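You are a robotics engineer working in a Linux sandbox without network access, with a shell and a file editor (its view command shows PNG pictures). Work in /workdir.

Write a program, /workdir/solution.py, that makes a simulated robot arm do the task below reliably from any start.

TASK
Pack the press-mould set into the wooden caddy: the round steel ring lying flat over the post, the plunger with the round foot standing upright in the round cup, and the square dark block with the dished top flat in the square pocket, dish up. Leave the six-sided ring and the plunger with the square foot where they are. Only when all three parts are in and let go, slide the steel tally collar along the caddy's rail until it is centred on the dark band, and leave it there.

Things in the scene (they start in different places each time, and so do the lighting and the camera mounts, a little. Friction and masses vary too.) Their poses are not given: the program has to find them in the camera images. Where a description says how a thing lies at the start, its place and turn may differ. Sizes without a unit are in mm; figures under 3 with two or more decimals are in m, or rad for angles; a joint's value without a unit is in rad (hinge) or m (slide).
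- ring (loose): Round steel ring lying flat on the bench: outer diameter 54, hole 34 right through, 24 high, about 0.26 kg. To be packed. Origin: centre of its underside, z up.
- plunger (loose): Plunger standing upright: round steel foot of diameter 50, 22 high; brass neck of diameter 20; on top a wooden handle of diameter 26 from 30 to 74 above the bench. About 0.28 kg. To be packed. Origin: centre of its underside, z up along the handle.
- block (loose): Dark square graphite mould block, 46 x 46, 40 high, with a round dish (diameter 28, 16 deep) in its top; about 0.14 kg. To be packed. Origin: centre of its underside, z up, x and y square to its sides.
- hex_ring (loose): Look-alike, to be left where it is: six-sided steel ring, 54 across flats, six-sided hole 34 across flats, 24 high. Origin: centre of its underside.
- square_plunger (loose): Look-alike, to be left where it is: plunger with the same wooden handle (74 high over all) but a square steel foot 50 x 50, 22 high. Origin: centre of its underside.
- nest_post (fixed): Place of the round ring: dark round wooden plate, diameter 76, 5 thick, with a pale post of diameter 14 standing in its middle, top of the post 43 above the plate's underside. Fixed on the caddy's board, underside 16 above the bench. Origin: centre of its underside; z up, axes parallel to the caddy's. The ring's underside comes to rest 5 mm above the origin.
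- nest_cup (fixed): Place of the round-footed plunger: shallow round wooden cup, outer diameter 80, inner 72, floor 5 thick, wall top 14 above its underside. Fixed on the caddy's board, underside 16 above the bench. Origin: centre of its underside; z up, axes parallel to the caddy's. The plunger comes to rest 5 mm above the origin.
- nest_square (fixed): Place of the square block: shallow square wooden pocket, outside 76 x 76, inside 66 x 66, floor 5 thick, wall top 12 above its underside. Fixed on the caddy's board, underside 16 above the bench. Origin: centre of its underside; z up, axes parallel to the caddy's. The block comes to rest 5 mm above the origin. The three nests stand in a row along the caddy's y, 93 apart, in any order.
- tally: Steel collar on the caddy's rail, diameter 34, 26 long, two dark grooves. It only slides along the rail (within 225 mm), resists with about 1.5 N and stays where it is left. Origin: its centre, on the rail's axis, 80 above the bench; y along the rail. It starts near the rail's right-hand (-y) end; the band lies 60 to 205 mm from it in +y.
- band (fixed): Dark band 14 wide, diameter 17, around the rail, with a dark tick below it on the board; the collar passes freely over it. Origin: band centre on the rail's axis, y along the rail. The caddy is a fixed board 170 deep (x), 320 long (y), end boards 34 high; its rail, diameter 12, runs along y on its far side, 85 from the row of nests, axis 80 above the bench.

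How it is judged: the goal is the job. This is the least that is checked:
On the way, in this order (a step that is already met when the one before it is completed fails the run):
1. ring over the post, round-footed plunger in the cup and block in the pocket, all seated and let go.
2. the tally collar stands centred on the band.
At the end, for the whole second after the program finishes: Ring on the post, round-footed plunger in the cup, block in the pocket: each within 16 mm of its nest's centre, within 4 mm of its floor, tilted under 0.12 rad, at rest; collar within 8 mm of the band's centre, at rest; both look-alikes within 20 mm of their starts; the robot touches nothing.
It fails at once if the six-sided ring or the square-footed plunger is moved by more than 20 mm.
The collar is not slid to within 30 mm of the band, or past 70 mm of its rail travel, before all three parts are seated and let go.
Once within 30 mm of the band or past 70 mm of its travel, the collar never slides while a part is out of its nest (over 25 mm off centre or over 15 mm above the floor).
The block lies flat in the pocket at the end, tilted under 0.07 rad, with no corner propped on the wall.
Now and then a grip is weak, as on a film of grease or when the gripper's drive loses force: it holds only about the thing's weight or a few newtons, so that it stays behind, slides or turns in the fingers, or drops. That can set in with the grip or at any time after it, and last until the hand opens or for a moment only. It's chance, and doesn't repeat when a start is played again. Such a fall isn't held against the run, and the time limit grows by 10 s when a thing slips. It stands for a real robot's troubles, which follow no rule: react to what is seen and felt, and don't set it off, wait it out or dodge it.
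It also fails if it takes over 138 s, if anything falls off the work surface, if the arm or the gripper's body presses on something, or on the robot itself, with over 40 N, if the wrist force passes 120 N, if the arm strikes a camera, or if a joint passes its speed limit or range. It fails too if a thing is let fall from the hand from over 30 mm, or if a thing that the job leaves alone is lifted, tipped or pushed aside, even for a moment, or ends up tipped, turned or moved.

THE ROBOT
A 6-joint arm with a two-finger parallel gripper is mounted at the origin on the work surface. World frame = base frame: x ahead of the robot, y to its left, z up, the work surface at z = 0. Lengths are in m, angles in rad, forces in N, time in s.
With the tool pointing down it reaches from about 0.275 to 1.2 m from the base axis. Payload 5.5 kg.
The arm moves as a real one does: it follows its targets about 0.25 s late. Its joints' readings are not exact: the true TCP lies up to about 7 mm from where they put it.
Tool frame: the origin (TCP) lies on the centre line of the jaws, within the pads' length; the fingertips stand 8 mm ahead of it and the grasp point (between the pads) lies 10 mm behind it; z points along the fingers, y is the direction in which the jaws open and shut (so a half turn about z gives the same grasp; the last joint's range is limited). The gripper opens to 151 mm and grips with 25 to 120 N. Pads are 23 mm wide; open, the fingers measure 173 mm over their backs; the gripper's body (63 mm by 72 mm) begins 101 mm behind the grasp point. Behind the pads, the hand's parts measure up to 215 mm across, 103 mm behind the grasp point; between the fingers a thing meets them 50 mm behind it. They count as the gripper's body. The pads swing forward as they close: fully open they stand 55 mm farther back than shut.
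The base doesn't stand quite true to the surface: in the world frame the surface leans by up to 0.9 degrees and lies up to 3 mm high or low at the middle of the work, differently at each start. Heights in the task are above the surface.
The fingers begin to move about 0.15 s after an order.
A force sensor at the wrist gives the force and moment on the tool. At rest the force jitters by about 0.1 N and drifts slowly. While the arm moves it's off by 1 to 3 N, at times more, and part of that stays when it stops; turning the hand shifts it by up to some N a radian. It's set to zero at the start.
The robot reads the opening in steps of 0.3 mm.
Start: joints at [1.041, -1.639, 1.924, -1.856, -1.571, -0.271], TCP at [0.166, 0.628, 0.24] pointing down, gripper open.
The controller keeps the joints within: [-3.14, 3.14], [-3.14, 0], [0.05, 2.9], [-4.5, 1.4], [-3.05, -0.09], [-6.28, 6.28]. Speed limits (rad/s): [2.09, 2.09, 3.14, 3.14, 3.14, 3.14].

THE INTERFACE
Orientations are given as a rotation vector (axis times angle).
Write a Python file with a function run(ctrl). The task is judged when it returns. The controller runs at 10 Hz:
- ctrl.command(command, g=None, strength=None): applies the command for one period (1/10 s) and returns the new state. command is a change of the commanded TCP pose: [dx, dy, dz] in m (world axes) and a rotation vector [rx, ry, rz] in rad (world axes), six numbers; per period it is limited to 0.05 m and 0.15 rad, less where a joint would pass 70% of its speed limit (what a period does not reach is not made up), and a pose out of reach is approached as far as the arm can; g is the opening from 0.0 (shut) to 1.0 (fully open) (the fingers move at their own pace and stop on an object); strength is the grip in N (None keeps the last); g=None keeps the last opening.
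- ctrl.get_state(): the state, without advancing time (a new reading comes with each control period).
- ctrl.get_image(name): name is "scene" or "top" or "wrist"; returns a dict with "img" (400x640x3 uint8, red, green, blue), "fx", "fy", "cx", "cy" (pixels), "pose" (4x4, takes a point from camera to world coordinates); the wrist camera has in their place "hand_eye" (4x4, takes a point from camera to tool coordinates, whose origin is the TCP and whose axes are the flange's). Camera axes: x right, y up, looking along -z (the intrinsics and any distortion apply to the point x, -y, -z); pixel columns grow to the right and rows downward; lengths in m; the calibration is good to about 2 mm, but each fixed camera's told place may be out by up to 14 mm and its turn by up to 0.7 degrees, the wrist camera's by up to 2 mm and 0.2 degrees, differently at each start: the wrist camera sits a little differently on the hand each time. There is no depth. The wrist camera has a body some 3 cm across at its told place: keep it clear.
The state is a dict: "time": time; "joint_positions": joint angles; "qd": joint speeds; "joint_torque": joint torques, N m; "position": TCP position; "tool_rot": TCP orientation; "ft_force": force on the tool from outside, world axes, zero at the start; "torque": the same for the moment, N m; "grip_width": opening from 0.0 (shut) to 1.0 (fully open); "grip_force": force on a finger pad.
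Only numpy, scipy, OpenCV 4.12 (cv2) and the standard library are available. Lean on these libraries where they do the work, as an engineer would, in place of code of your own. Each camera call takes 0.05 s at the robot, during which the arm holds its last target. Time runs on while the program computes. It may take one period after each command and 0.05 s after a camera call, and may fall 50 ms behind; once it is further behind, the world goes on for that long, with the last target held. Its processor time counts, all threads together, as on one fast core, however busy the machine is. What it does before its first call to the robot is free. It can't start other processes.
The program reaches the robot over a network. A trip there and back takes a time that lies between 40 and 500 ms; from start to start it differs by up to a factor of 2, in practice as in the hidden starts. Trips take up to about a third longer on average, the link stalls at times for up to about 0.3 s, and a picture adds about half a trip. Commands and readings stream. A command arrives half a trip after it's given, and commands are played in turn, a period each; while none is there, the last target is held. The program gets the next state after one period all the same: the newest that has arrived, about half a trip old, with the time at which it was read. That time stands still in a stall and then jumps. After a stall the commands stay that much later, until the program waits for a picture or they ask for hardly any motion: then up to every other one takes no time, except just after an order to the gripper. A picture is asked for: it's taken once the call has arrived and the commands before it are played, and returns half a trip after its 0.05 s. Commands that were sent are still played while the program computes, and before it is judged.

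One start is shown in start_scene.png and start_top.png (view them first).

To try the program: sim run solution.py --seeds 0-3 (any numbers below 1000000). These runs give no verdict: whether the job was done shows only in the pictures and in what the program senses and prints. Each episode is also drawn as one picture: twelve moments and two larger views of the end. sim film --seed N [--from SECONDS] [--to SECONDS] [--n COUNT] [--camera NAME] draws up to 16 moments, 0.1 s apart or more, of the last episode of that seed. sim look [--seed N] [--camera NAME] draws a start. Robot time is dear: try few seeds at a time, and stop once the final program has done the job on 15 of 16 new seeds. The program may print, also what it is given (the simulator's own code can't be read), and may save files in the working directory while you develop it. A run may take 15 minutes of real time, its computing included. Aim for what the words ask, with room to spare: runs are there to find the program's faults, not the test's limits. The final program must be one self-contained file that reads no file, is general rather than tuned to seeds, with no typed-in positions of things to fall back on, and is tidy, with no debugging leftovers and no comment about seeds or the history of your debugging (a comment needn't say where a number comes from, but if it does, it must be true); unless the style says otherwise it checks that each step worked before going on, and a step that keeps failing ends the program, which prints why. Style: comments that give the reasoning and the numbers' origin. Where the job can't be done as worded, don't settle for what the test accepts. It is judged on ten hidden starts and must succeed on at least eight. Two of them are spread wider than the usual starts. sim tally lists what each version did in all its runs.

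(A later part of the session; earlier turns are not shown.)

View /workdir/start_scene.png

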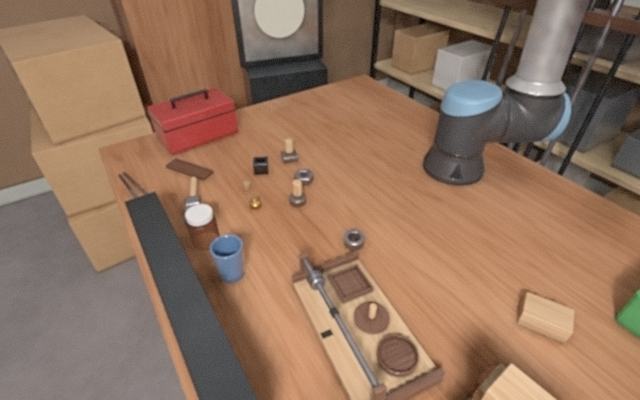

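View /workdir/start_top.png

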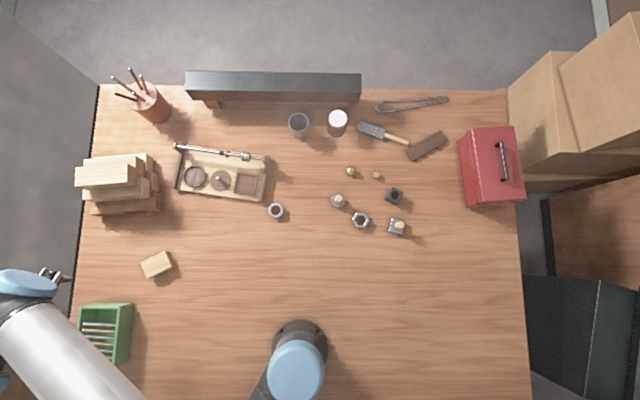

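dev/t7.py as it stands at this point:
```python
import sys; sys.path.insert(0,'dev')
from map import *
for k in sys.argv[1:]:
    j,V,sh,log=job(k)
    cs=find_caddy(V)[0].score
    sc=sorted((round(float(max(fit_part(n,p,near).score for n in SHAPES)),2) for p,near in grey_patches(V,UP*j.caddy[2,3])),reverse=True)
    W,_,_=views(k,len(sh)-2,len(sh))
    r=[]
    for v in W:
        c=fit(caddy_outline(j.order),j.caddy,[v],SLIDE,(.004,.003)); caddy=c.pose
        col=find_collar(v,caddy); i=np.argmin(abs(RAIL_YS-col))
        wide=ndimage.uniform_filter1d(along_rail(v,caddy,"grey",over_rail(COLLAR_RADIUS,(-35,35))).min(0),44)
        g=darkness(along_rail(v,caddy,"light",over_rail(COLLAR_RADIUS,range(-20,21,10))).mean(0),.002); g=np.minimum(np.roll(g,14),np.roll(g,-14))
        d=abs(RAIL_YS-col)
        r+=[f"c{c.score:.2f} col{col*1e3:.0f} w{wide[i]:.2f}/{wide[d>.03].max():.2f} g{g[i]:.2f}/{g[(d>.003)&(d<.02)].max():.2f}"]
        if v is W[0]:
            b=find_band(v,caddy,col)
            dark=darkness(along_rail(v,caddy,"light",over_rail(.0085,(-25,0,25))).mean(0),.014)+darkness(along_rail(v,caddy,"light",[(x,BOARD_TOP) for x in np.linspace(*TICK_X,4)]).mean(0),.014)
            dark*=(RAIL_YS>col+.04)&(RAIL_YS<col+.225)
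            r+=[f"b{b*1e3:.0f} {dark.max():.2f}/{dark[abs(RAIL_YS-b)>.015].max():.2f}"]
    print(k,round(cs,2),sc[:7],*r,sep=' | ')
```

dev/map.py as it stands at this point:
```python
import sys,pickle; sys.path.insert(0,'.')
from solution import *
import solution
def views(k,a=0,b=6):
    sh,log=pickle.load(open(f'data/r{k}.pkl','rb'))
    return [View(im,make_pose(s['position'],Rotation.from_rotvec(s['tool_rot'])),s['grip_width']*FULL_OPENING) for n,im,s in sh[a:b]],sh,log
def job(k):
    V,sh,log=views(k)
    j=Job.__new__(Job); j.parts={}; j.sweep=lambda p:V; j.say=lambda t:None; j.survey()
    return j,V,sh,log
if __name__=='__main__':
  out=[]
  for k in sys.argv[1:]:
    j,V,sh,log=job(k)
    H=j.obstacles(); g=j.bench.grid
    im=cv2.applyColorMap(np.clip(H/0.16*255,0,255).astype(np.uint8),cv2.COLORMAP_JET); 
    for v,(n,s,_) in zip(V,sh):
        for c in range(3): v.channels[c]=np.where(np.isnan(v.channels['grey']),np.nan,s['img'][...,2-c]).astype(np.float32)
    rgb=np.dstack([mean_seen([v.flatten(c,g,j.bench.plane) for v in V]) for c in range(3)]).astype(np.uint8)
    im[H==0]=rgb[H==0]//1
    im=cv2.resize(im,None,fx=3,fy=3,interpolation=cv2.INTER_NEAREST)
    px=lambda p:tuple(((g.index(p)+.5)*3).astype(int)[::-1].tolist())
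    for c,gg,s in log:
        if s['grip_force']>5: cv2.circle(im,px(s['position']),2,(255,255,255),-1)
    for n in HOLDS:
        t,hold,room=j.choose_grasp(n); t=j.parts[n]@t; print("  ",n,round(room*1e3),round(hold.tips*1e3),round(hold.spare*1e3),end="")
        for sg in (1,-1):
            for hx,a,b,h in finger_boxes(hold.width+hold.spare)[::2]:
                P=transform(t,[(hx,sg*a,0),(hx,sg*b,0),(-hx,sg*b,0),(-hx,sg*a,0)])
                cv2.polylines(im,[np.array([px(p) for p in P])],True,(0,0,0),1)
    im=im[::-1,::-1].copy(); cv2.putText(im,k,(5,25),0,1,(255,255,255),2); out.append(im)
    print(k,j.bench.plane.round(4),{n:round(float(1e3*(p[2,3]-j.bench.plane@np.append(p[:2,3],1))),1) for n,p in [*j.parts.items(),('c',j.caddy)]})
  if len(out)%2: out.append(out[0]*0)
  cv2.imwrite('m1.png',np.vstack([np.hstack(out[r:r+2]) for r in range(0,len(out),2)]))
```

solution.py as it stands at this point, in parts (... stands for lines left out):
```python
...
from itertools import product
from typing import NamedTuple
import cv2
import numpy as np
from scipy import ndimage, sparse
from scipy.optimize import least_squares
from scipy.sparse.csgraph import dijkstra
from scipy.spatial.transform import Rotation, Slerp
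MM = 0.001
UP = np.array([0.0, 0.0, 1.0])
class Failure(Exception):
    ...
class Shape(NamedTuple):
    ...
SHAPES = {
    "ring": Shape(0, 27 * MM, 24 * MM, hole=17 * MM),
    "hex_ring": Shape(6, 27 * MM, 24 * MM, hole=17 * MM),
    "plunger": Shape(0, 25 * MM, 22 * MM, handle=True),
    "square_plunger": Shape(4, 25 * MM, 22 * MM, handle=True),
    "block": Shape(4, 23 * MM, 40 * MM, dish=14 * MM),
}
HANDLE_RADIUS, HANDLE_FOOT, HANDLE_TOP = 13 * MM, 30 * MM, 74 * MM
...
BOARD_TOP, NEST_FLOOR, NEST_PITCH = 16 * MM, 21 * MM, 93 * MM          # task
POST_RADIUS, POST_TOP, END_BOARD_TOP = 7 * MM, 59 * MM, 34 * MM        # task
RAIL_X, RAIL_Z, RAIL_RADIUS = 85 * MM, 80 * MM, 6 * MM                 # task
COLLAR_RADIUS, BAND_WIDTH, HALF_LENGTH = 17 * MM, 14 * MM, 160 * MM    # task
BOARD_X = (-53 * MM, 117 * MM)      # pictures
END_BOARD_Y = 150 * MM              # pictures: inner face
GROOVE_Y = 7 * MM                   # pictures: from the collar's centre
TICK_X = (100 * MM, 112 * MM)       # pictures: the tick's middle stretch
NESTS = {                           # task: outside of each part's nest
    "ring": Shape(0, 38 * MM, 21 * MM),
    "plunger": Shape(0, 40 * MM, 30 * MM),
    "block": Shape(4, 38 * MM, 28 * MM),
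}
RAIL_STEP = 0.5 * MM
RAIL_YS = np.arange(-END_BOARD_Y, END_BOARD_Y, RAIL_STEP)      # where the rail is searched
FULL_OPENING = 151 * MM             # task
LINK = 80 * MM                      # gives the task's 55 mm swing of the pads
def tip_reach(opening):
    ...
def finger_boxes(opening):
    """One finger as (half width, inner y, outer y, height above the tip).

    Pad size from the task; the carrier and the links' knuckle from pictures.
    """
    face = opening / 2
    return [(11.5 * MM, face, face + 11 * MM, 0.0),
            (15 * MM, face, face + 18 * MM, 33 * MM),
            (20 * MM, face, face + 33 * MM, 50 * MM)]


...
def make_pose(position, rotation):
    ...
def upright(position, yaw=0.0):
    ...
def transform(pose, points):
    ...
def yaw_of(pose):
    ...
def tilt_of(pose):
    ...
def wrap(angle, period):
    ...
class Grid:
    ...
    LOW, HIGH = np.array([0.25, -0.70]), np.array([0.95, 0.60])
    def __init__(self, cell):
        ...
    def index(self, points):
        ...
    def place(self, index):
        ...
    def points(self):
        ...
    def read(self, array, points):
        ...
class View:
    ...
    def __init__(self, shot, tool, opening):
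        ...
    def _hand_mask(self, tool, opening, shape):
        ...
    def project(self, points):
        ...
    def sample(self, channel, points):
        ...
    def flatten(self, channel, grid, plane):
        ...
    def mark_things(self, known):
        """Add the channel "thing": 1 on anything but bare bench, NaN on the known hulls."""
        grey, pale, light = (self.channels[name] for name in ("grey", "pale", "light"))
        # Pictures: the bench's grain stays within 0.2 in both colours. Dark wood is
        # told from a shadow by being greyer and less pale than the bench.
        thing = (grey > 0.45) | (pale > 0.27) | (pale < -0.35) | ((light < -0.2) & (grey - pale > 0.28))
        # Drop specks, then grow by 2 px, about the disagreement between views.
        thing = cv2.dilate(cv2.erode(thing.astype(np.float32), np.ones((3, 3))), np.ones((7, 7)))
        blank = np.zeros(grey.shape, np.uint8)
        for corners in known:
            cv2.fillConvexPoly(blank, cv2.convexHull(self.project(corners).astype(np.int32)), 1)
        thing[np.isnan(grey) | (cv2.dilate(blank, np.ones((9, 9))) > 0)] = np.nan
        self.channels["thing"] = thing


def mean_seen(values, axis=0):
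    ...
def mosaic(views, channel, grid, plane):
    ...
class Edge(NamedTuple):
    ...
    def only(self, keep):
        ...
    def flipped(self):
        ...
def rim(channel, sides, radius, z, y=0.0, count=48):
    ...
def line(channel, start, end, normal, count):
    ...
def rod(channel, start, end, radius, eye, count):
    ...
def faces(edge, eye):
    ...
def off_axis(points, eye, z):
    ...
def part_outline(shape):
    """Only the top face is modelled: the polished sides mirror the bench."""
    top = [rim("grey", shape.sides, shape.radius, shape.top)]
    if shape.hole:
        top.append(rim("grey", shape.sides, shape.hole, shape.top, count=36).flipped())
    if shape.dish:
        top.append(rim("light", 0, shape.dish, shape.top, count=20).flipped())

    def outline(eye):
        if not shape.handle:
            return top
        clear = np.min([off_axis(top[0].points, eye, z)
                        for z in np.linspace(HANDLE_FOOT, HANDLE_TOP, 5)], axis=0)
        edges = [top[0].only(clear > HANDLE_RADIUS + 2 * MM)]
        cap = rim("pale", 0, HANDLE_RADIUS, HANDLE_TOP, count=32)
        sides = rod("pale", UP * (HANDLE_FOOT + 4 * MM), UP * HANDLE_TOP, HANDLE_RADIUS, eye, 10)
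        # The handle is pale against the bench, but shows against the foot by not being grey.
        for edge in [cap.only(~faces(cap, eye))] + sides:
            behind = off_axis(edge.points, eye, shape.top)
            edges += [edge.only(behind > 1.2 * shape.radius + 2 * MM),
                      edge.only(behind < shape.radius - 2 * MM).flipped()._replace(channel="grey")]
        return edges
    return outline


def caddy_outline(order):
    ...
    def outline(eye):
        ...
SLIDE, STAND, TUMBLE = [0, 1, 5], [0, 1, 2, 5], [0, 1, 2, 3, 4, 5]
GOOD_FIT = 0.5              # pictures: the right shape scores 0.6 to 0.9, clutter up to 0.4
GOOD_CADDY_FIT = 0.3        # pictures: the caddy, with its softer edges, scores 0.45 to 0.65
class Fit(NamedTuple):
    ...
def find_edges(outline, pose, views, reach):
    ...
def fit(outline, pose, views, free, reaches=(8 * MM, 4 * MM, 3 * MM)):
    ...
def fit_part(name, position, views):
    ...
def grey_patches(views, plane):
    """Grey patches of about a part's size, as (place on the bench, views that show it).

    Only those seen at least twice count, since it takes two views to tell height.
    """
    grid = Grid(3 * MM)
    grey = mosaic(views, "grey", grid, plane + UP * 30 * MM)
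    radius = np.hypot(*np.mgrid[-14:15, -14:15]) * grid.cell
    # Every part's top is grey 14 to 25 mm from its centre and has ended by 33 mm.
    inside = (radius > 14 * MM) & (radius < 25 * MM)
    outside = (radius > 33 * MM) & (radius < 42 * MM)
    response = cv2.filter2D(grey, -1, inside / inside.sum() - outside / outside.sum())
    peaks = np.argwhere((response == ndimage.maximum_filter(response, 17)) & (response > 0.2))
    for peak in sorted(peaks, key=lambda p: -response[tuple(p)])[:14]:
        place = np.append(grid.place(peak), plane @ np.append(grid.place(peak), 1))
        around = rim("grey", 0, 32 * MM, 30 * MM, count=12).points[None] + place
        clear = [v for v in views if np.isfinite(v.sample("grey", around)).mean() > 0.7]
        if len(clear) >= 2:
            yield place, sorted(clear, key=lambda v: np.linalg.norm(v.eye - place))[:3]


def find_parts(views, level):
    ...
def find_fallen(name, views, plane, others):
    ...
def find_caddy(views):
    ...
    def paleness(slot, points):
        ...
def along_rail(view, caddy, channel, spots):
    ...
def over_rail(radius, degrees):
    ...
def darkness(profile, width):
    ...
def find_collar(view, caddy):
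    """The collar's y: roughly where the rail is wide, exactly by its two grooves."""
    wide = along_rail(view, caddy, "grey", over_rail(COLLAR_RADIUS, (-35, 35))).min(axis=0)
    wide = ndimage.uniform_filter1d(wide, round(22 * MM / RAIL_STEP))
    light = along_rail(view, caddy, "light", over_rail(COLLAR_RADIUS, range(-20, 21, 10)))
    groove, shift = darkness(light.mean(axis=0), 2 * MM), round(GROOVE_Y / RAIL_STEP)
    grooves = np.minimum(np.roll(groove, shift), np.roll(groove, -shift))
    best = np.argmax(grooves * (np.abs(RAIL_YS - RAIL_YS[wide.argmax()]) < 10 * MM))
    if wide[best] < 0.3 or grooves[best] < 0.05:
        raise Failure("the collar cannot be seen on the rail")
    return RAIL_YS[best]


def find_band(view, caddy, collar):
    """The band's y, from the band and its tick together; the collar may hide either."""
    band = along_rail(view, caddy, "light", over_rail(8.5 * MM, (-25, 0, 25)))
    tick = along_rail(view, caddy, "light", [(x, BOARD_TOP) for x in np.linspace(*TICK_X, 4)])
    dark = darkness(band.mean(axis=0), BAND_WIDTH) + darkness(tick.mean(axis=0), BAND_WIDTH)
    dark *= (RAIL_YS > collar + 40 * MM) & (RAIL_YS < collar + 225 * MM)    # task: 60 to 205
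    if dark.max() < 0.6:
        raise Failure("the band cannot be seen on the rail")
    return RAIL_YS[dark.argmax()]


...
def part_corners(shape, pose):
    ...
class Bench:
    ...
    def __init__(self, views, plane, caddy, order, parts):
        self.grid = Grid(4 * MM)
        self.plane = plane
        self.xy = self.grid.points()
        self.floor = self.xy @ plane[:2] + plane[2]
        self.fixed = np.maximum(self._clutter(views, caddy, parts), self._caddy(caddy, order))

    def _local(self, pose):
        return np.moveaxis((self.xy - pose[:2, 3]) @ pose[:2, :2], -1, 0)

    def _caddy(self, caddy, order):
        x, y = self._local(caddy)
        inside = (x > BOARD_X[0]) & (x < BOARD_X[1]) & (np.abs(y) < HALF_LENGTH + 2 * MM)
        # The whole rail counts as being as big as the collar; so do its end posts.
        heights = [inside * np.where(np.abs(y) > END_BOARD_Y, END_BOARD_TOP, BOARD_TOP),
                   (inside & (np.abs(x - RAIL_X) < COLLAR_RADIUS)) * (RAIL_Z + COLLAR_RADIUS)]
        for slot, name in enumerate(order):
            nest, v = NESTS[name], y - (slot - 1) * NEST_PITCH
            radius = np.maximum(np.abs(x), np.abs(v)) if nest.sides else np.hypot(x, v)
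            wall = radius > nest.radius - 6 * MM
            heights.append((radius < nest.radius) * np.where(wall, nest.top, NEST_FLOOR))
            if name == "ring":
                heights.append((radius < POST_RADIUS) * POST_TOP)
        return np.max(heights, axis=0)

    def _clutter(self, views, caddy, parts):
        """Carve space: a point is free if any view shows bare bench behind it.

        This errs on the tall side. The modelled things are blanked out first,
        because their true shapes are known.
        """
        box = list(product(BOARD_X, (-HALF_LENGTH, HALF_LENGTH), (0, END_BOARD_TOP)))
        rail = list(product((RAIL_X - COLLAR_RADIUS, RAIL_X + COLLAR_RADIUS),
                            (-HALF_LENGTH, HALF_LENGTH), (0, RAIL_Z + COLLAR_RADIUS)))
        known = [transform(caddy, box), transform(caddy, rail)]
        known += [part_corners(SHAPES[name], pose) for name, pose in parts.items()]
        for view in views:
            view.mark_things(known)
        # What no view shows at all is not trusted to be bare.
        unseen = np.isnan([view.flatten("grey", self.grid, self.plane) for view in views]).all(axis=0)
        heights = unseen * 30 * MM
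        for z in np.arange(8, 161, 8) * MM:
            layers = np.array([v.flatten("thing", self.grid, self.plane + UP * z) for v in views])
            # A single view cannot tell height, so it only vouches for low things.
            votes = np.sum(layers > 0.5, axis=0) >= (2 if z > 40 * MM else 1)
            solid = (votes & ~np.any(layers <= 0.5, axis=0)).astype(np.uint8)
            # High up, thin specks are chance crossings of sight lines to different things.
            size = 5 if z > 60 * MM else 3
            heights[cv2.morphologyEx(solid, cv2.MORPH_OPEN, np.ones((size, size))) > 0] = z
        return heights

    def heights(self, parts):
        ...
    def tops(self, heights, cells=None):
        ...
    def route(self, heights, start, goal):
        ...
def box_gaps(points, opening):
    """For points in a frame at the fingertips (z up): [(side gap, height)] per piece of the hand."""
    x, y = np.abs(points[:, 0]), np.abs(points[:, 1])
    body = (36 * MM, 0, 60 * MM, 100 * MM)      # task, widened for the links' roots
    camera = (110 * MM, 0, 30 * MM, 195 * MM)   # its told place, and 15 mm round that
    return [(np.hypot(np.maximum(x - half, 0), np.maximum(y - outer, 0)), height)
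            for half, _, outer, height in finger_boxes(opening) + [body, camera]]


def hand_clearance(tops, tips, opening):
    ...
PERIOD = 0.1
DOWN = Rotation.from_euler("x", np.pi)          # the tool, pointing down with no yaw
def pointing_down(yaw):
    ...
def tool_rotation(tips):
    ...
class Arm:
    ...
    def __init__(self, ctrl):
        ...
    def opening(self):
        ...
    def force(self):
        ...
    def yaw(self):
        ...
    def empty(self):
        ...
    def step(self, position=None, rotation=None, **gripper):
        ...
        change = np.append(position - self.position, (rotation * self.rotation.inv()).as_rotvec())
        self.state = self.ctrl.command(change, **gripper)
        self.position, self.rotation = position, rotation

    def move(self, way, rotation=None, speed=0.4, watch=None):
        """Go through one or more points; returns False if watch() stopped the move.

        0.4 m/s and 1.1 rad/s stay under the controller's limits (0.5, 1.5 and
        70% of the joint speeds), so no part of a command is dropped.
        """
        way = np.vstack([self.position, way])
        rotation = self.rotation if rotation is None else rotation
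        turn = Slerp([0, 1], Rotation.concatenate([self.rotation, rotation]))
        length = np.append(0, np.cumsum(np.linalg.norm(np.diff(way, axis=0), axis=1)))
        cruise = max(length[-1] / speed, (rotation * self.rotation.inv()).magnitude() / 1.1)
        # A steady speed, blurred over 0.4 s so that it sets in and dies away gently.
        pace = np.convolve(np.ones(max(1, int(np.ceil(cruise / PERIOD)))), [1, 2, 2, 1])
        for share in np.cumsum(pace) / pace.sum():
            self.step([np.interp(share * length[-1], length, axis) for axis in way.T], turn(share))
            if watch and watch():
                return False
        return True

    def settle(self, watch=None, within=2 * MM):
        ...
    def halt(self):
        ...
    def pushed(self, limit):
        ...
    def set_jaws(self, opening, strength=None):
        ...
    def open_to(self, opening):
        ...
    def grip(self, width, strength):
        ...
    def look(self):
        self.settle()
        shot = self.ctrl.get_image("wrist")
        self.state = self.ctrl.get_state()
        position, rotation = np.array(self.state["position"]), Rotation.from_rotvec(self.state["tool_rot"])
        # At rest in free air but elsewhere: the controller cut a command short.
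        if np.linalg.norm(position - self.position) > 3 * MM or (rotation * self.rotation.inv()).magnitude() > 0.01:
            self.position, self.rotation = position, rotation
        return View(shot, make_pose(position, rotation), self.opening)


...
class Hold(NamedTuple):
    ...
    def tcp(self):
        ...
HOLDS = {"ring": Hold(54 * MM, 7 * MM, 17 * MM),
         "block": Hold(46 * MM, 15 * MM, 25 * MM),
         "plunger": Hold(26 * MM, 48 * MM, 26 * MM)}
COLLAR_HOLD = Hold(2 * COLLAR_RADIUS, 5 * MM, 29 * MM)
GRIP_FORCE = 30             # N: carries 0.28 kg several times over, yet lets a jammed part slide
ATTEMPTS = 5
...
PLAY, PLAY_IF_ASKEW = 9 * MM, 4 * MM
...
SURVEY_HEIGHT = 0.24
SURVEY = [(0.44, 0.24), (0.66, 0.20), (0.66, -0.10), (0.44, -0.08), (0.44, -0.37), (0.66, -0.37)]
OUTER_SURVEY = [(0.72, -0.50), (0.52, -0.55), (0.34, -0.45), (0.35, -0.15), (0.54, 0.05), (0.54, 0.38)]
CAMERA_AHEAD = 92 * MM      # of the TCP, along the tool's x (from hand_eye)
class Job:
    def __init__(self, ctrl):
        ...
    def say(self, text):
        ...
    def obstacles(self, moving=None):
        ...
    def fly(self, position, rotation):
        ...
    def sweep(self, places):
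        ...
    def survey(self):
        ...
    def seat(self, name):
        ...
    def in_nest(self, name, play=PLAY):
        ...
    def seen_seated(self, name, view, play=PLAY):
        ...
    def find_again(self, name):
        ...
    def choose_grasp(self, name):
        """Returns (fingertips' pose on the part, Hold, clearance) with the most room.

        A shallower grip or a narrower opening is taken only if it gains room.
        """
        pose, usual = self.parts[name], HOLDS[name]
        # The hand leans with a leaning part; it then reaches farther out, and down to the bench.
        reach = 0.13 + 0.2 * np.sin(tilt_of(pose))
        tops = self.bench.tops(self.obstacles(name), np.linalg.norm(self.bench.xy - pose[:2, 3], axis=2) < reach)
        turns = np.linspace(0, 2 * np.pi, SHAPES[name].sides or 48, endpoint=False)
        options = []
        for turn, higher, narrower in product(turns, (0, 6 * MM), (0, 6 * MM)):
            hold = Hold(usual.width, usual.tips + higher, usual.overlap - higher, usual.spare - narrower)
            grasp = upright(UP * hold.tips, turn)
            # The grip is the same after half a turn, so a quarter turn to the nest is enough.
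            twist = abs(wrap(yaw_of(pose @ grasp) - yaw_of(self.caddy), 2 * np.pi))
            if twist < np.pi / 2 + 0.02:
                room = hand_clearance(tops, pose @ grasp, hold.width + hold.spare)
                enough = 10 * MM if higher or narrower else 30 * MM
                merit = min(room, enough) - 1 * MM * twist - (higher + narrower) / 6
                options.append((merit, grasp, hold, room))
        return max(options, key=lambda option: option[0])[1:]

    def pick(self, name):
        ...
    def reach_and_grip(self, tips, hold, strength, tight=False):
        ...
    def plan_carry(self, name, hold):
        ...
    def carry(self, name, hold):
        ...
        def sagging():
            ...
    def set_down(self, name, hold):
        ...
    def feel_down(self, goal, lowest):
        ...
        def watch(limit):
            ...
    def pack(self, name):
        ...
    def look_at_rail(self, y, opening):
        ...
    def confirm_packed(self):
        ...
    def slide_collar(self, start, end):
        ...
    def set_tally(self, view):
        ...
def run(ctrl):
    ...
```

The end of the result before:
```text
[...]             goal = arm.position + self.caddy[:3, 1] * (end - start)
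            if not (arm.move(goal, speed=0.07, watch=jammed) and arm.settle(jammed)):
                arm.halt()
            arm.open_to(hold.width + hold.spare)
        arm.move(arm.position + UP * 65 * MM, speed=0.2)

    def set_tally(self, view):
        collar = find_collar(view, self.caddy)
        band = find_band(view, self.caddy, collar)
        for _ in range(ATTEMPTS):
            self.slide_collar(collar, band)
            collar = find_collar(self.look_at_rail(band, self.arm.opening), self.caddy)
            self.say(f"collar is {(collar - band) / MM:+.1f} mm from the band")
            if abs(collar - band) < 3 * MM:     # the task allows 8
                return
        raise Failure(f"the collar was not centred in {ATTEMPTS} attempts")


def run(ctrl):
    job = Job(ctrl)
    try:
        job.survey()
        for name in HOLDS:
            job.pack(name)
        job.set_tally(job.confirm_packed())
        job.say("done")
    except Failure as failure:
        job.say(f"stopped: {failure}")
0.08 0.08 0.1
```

```bash
cd /workdir; python3 - <<'E'
s=open('/workdir/solution.py').read()
def rep(a,b):
    global s
    assert a in s,a
    s=s.replace(a,b)
rep('(half width, inner y, outer y, height above the tip)','(half width, outer y, height above the tip) of three boxes')
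rep('MM, face, face +','MM, face +')
rep('for half, _, outer, height in','for half, outer, height in')
rep('body = (36 * MM, 0, 60 * MM, 100 * MM)      #','body = (36 * MM, 60 * MM, 100 * MM)         #')
rep('camera = (110 * MM, 0, 30 * MM, 195 * MM)   # its told place, and 15 mm round that','camera = (110 * MM, 30 * MM, 195 * MM)      # its told place, with room for its 3 cm body')
rep('''    best = np.argmax(grooves * (np.abs(RAIL_YS - RAIL_YS[wide.argmax()]) < 10 * MM))
''','''    best = np.argmax(np.maximum(grooves, 0) * wide)
    # Pictures: the collar gives over 0.5 and 0.25; the rail beside it has no grooves above 0.05.
''')
rep('grooves[best] < 0.05','grooves[best] < 0.1')
rep('''from the band and its tick together; the collar may hide either.''','''from the darkness of the band and of its tick together.''')
rep('    if dark.max() < 0.6:\n','    if dark.max() < 0.6:                # pictures: over 1.1 at the band, 0.2 at most elsewhere\n')
rep("# Every part's top is grey 14 to 25 mm from its centre and has ended by 33 mm.","# Every part's top is mostly grey 14 to 25 mm from its centre, and has ended by 33 mm.")
rep("stays within 0.2 in both colours. Dark wood is\n        # told","stays within about 0.2 in both colours. Dark wood is\n        # told")
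rep('''        if np.linalg.norm(position - self.position) > 3 * MM or (rotation * self.rotation.inv()).magnitude() > 0.01:
''','''        turn = rotation * self.rotation.inv()
        if np.linalg.norm(position - self.position) > 3 * MM or turn.magnitude() > 0.01:
''')
rep('''        tops = self.bench.tops(self.obstacles(name), np.linalg.norm(self.bench.xy - pose[:2, 3], axis=2) < reach)
''','''        near = np.linalg.norm(self.bench.xy - pose[:2, 3], axis=2) < reach
        tops = self.bench.tops(self.obstacles(name), near)
''')
rep('''    def _local(self, pose):
        return np.moveaxis((self.xy - pose[:2, 3]) @ pose[:2, :2], -1, 0)

''','')
rep('x, y = self._local(caddy)','x, y = np.moveaxis((self.xy - caddy[:2, 3]) @ caddy[:2, :2], -1, 0)')
rep('''"""Only the top face is modelled: the polished sides mirror the bench."""''','''"""A part's edges as a function of the eye: top face and handle, as its sides mirror the bench."""''')
rep('''        # The whole rail counts as being as big as the collar; so do its end posts.''','''        # The whole rail, with its end posts, counts as being as big as the collar.''')
rep('''        This errs on the tall side. The modelled things are blanked out first,
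        because their true shapes are known.''','''        Where two views overlap, this errs on the tall side. The modelled things are
        blanked out first, because their true shapes are known.''')
rep('''        0.4 m/s and 1.1 rad/s stay under the controller's limits (0.5, 1.5 and
        70% of the joint speeds), so no part of a command is dropped.''','''        0.4 m/s and 1.1 rad/s stay under the controller's limits (0.5, 1.5 and, as
        measured over this bench, 70% of the joint speeds), so no command is cut short.''')
open('/workdir/solution.py','w').write(s)
E
sed -i 's/for hx,a,b,h in finger_boxes(hold.width+hold.spare)\[::2\]:/for hx,b,h in finger_boxes(hold.width+hold.spare)[::2]:\n                a=hold.width\/2/' dev/map.py
python3 dev/t7.py 0 6 25 | cut -c50-; md5sum solution.py; sim run solution.py --seeds 100-103 | tee dev/f1.txt
```

```text
.31] | c0.50 col-99 w0.60/0.36 g0.37/0.04 | b86 1.20/0.05 | c0.48 col85 w0.67/0.28 g0.32/0.03
] | c0.52 col-102 w0.74/0.37 g0.46/0.03 | b52 1.68/0.01 | c0.57 col52 w0.75/0.36 g0.41/0.02
.3] | c0.56 col-82 w0.71/0.31 g0.37/0.03 | b2 1.61/0.20 | c0.64 col2 w0.62/0.32 g0.38/0.02
f056c9a0cdd17f4ac822bdae35a2a2ce  solution.py
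seed 100: ran (74.68 s, 0.6 s of it while the program computed)
  peaks (forces smoothed over 0.04 s; joint_speed as a share of its limit): {'wrist_N': 23.99, 'joint_speed': 0.43}
  printed:
      11.6 s  found ring, hex_ring, block, square_plunger, plunger; nests from the right: ring, plunger, block
      14.5 s  gripping ring, 32 mm or more clear of its neighbours
      29.0 s  ring is seated, 0.6 mm off centre
      30.8 s  gripping block, 42 mm or more clear of its neighbours
      43.9 s  block is seated, 2.0 mm off centre
      46.6 s  gripping plunger, 50 mm or more clear of its neighbours
      59.4 s  plunger is seated, 0.6 mm off centre
      60.7 s  ring is seated, 1.4 mm off centre
      60.7 s  block is seated, 2.0 mm off centre
      60.7 s  plunger is seated, 1.8 mm off centre
      73.3 s  collar is +1.5 mm from the band
      73.3 s  done
seed 101: ran (76.98 s, 0.61 s of it while the program computed)
  peaks (forces smoothed over 0.04 s; joint_speed as a share of its limit): {'wrist_N': 22.19, 'joint_speed': 0.39}
  printed:
      11.6 s  found square_plunger, ring, block, hex_ring, plunger; nests from the right: block, ring, plunger
      14.7 s  gripping ring, 50 mm or more clear of its neighbours
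      30.3 s  ring is seated, 0.9 mm off centre
      32.2 s  gripping block, 32 mm or more clear of its neighbours
      44.0 s  block is seated, 0.4 mm off centre
      47.0 s  gripping plunger, 50 mm or more clear of its neighbours
      60.7 s  plunger is seated, 0.9 mm off centre
      63.0 s  ring is seated, 1.3 mm off centre
      63.0 s  block is seated, 0.9 mm off centre
      63.0 s  plunger is seated, 1.4 mm off centre
      75.6 s  collar is +0.0 mm from the band
      75.6 s  done
seed 102: ran (79.17 s, 0.81 s of it while the program computed)
  peaks (forces smoothed over 0.04 s; joint_speed as a share of its limit): {'wrist_N': 28.93, 'joint_speed': 0.5}
  printed:
      12.4 s  found block, ring, hex_ring, square_plunger, plunger; nests from the right: block, plunger, ring
      15.6 s  gripping ring, 47 mm or more clear of its neighbours
      31.7 s  ring is seated, 0.4 mm off centre
      34.5 s  gripping block, 33 mm or more clear of its neighbours
      47.5 s  block is seated, 1.3 mm off centre
      50.9 s  gripping plunger, 50 mm or more clear of its neighbours
      65.0 s  plunger is seated, 0.4 mm off centre
      66.3 s  ring is seated, 1.2 mm off centre
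      66.3 s  block is seated, 1.9 mm off centre
      66.3 s  plunger is seated, 0.7 mm off centre
      77.8 s  collar is +1.0 mm from the band
      77.8 s  done
seed 103: ran (88.48 s, 0.72 s of it while the program computed)
  peaks (forces smoothed over 0.04 s; joint_speed as a share of its limit): {'wrist_N': 27.06, 'joint_speed': 0.39}
  printed:
      11.7 s  found hex_ring, ring, block, square_plunger, plunger; nests from the right: plunger, ring, block
      14.9 s  gripping ring, 46 mm or more clear of its neighbours
      18.1 s  the grip on the ring is weak
      23.3 s  ring found again, tilted 0.00 rad
      23.3 s  ring is not seated, 581.8 mm off centre
      25.1 s  gripping ring, 46 mm or more clear of its neighbours
      40.2 s  ring is seated, 1.5 mm off centre
      43.7 s  gripping block, 41 mm or more clear of its neighbours
      58.5 s  block is seated, 1.2 mm off centre
      60.9 s  gripping plunger, 50 mm or more clear of its neighbours
      73.5 s  plunger is seated, 1.2 mm off centre
      75.2 s  ring is seated, 1.3 mm off centre
      75.2 s  block is seated, 1.0 mm off centre
      75.2 s  plunger is seated, 1.2 mm off centre
      87.1 s  collar is +0.0 mm from the band
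      87.1 s  done
seed 100 drawn, picture: /workdir/pics/film_25_100.png
seed 101 drawn, picture: /workdir/pics/film_25_101.png
seed 102 drawn, picture: /workdir/pics/film_25_102.png
seed 103 drawn, picture: /workdir/pics/film_25_103.png
4 run
```

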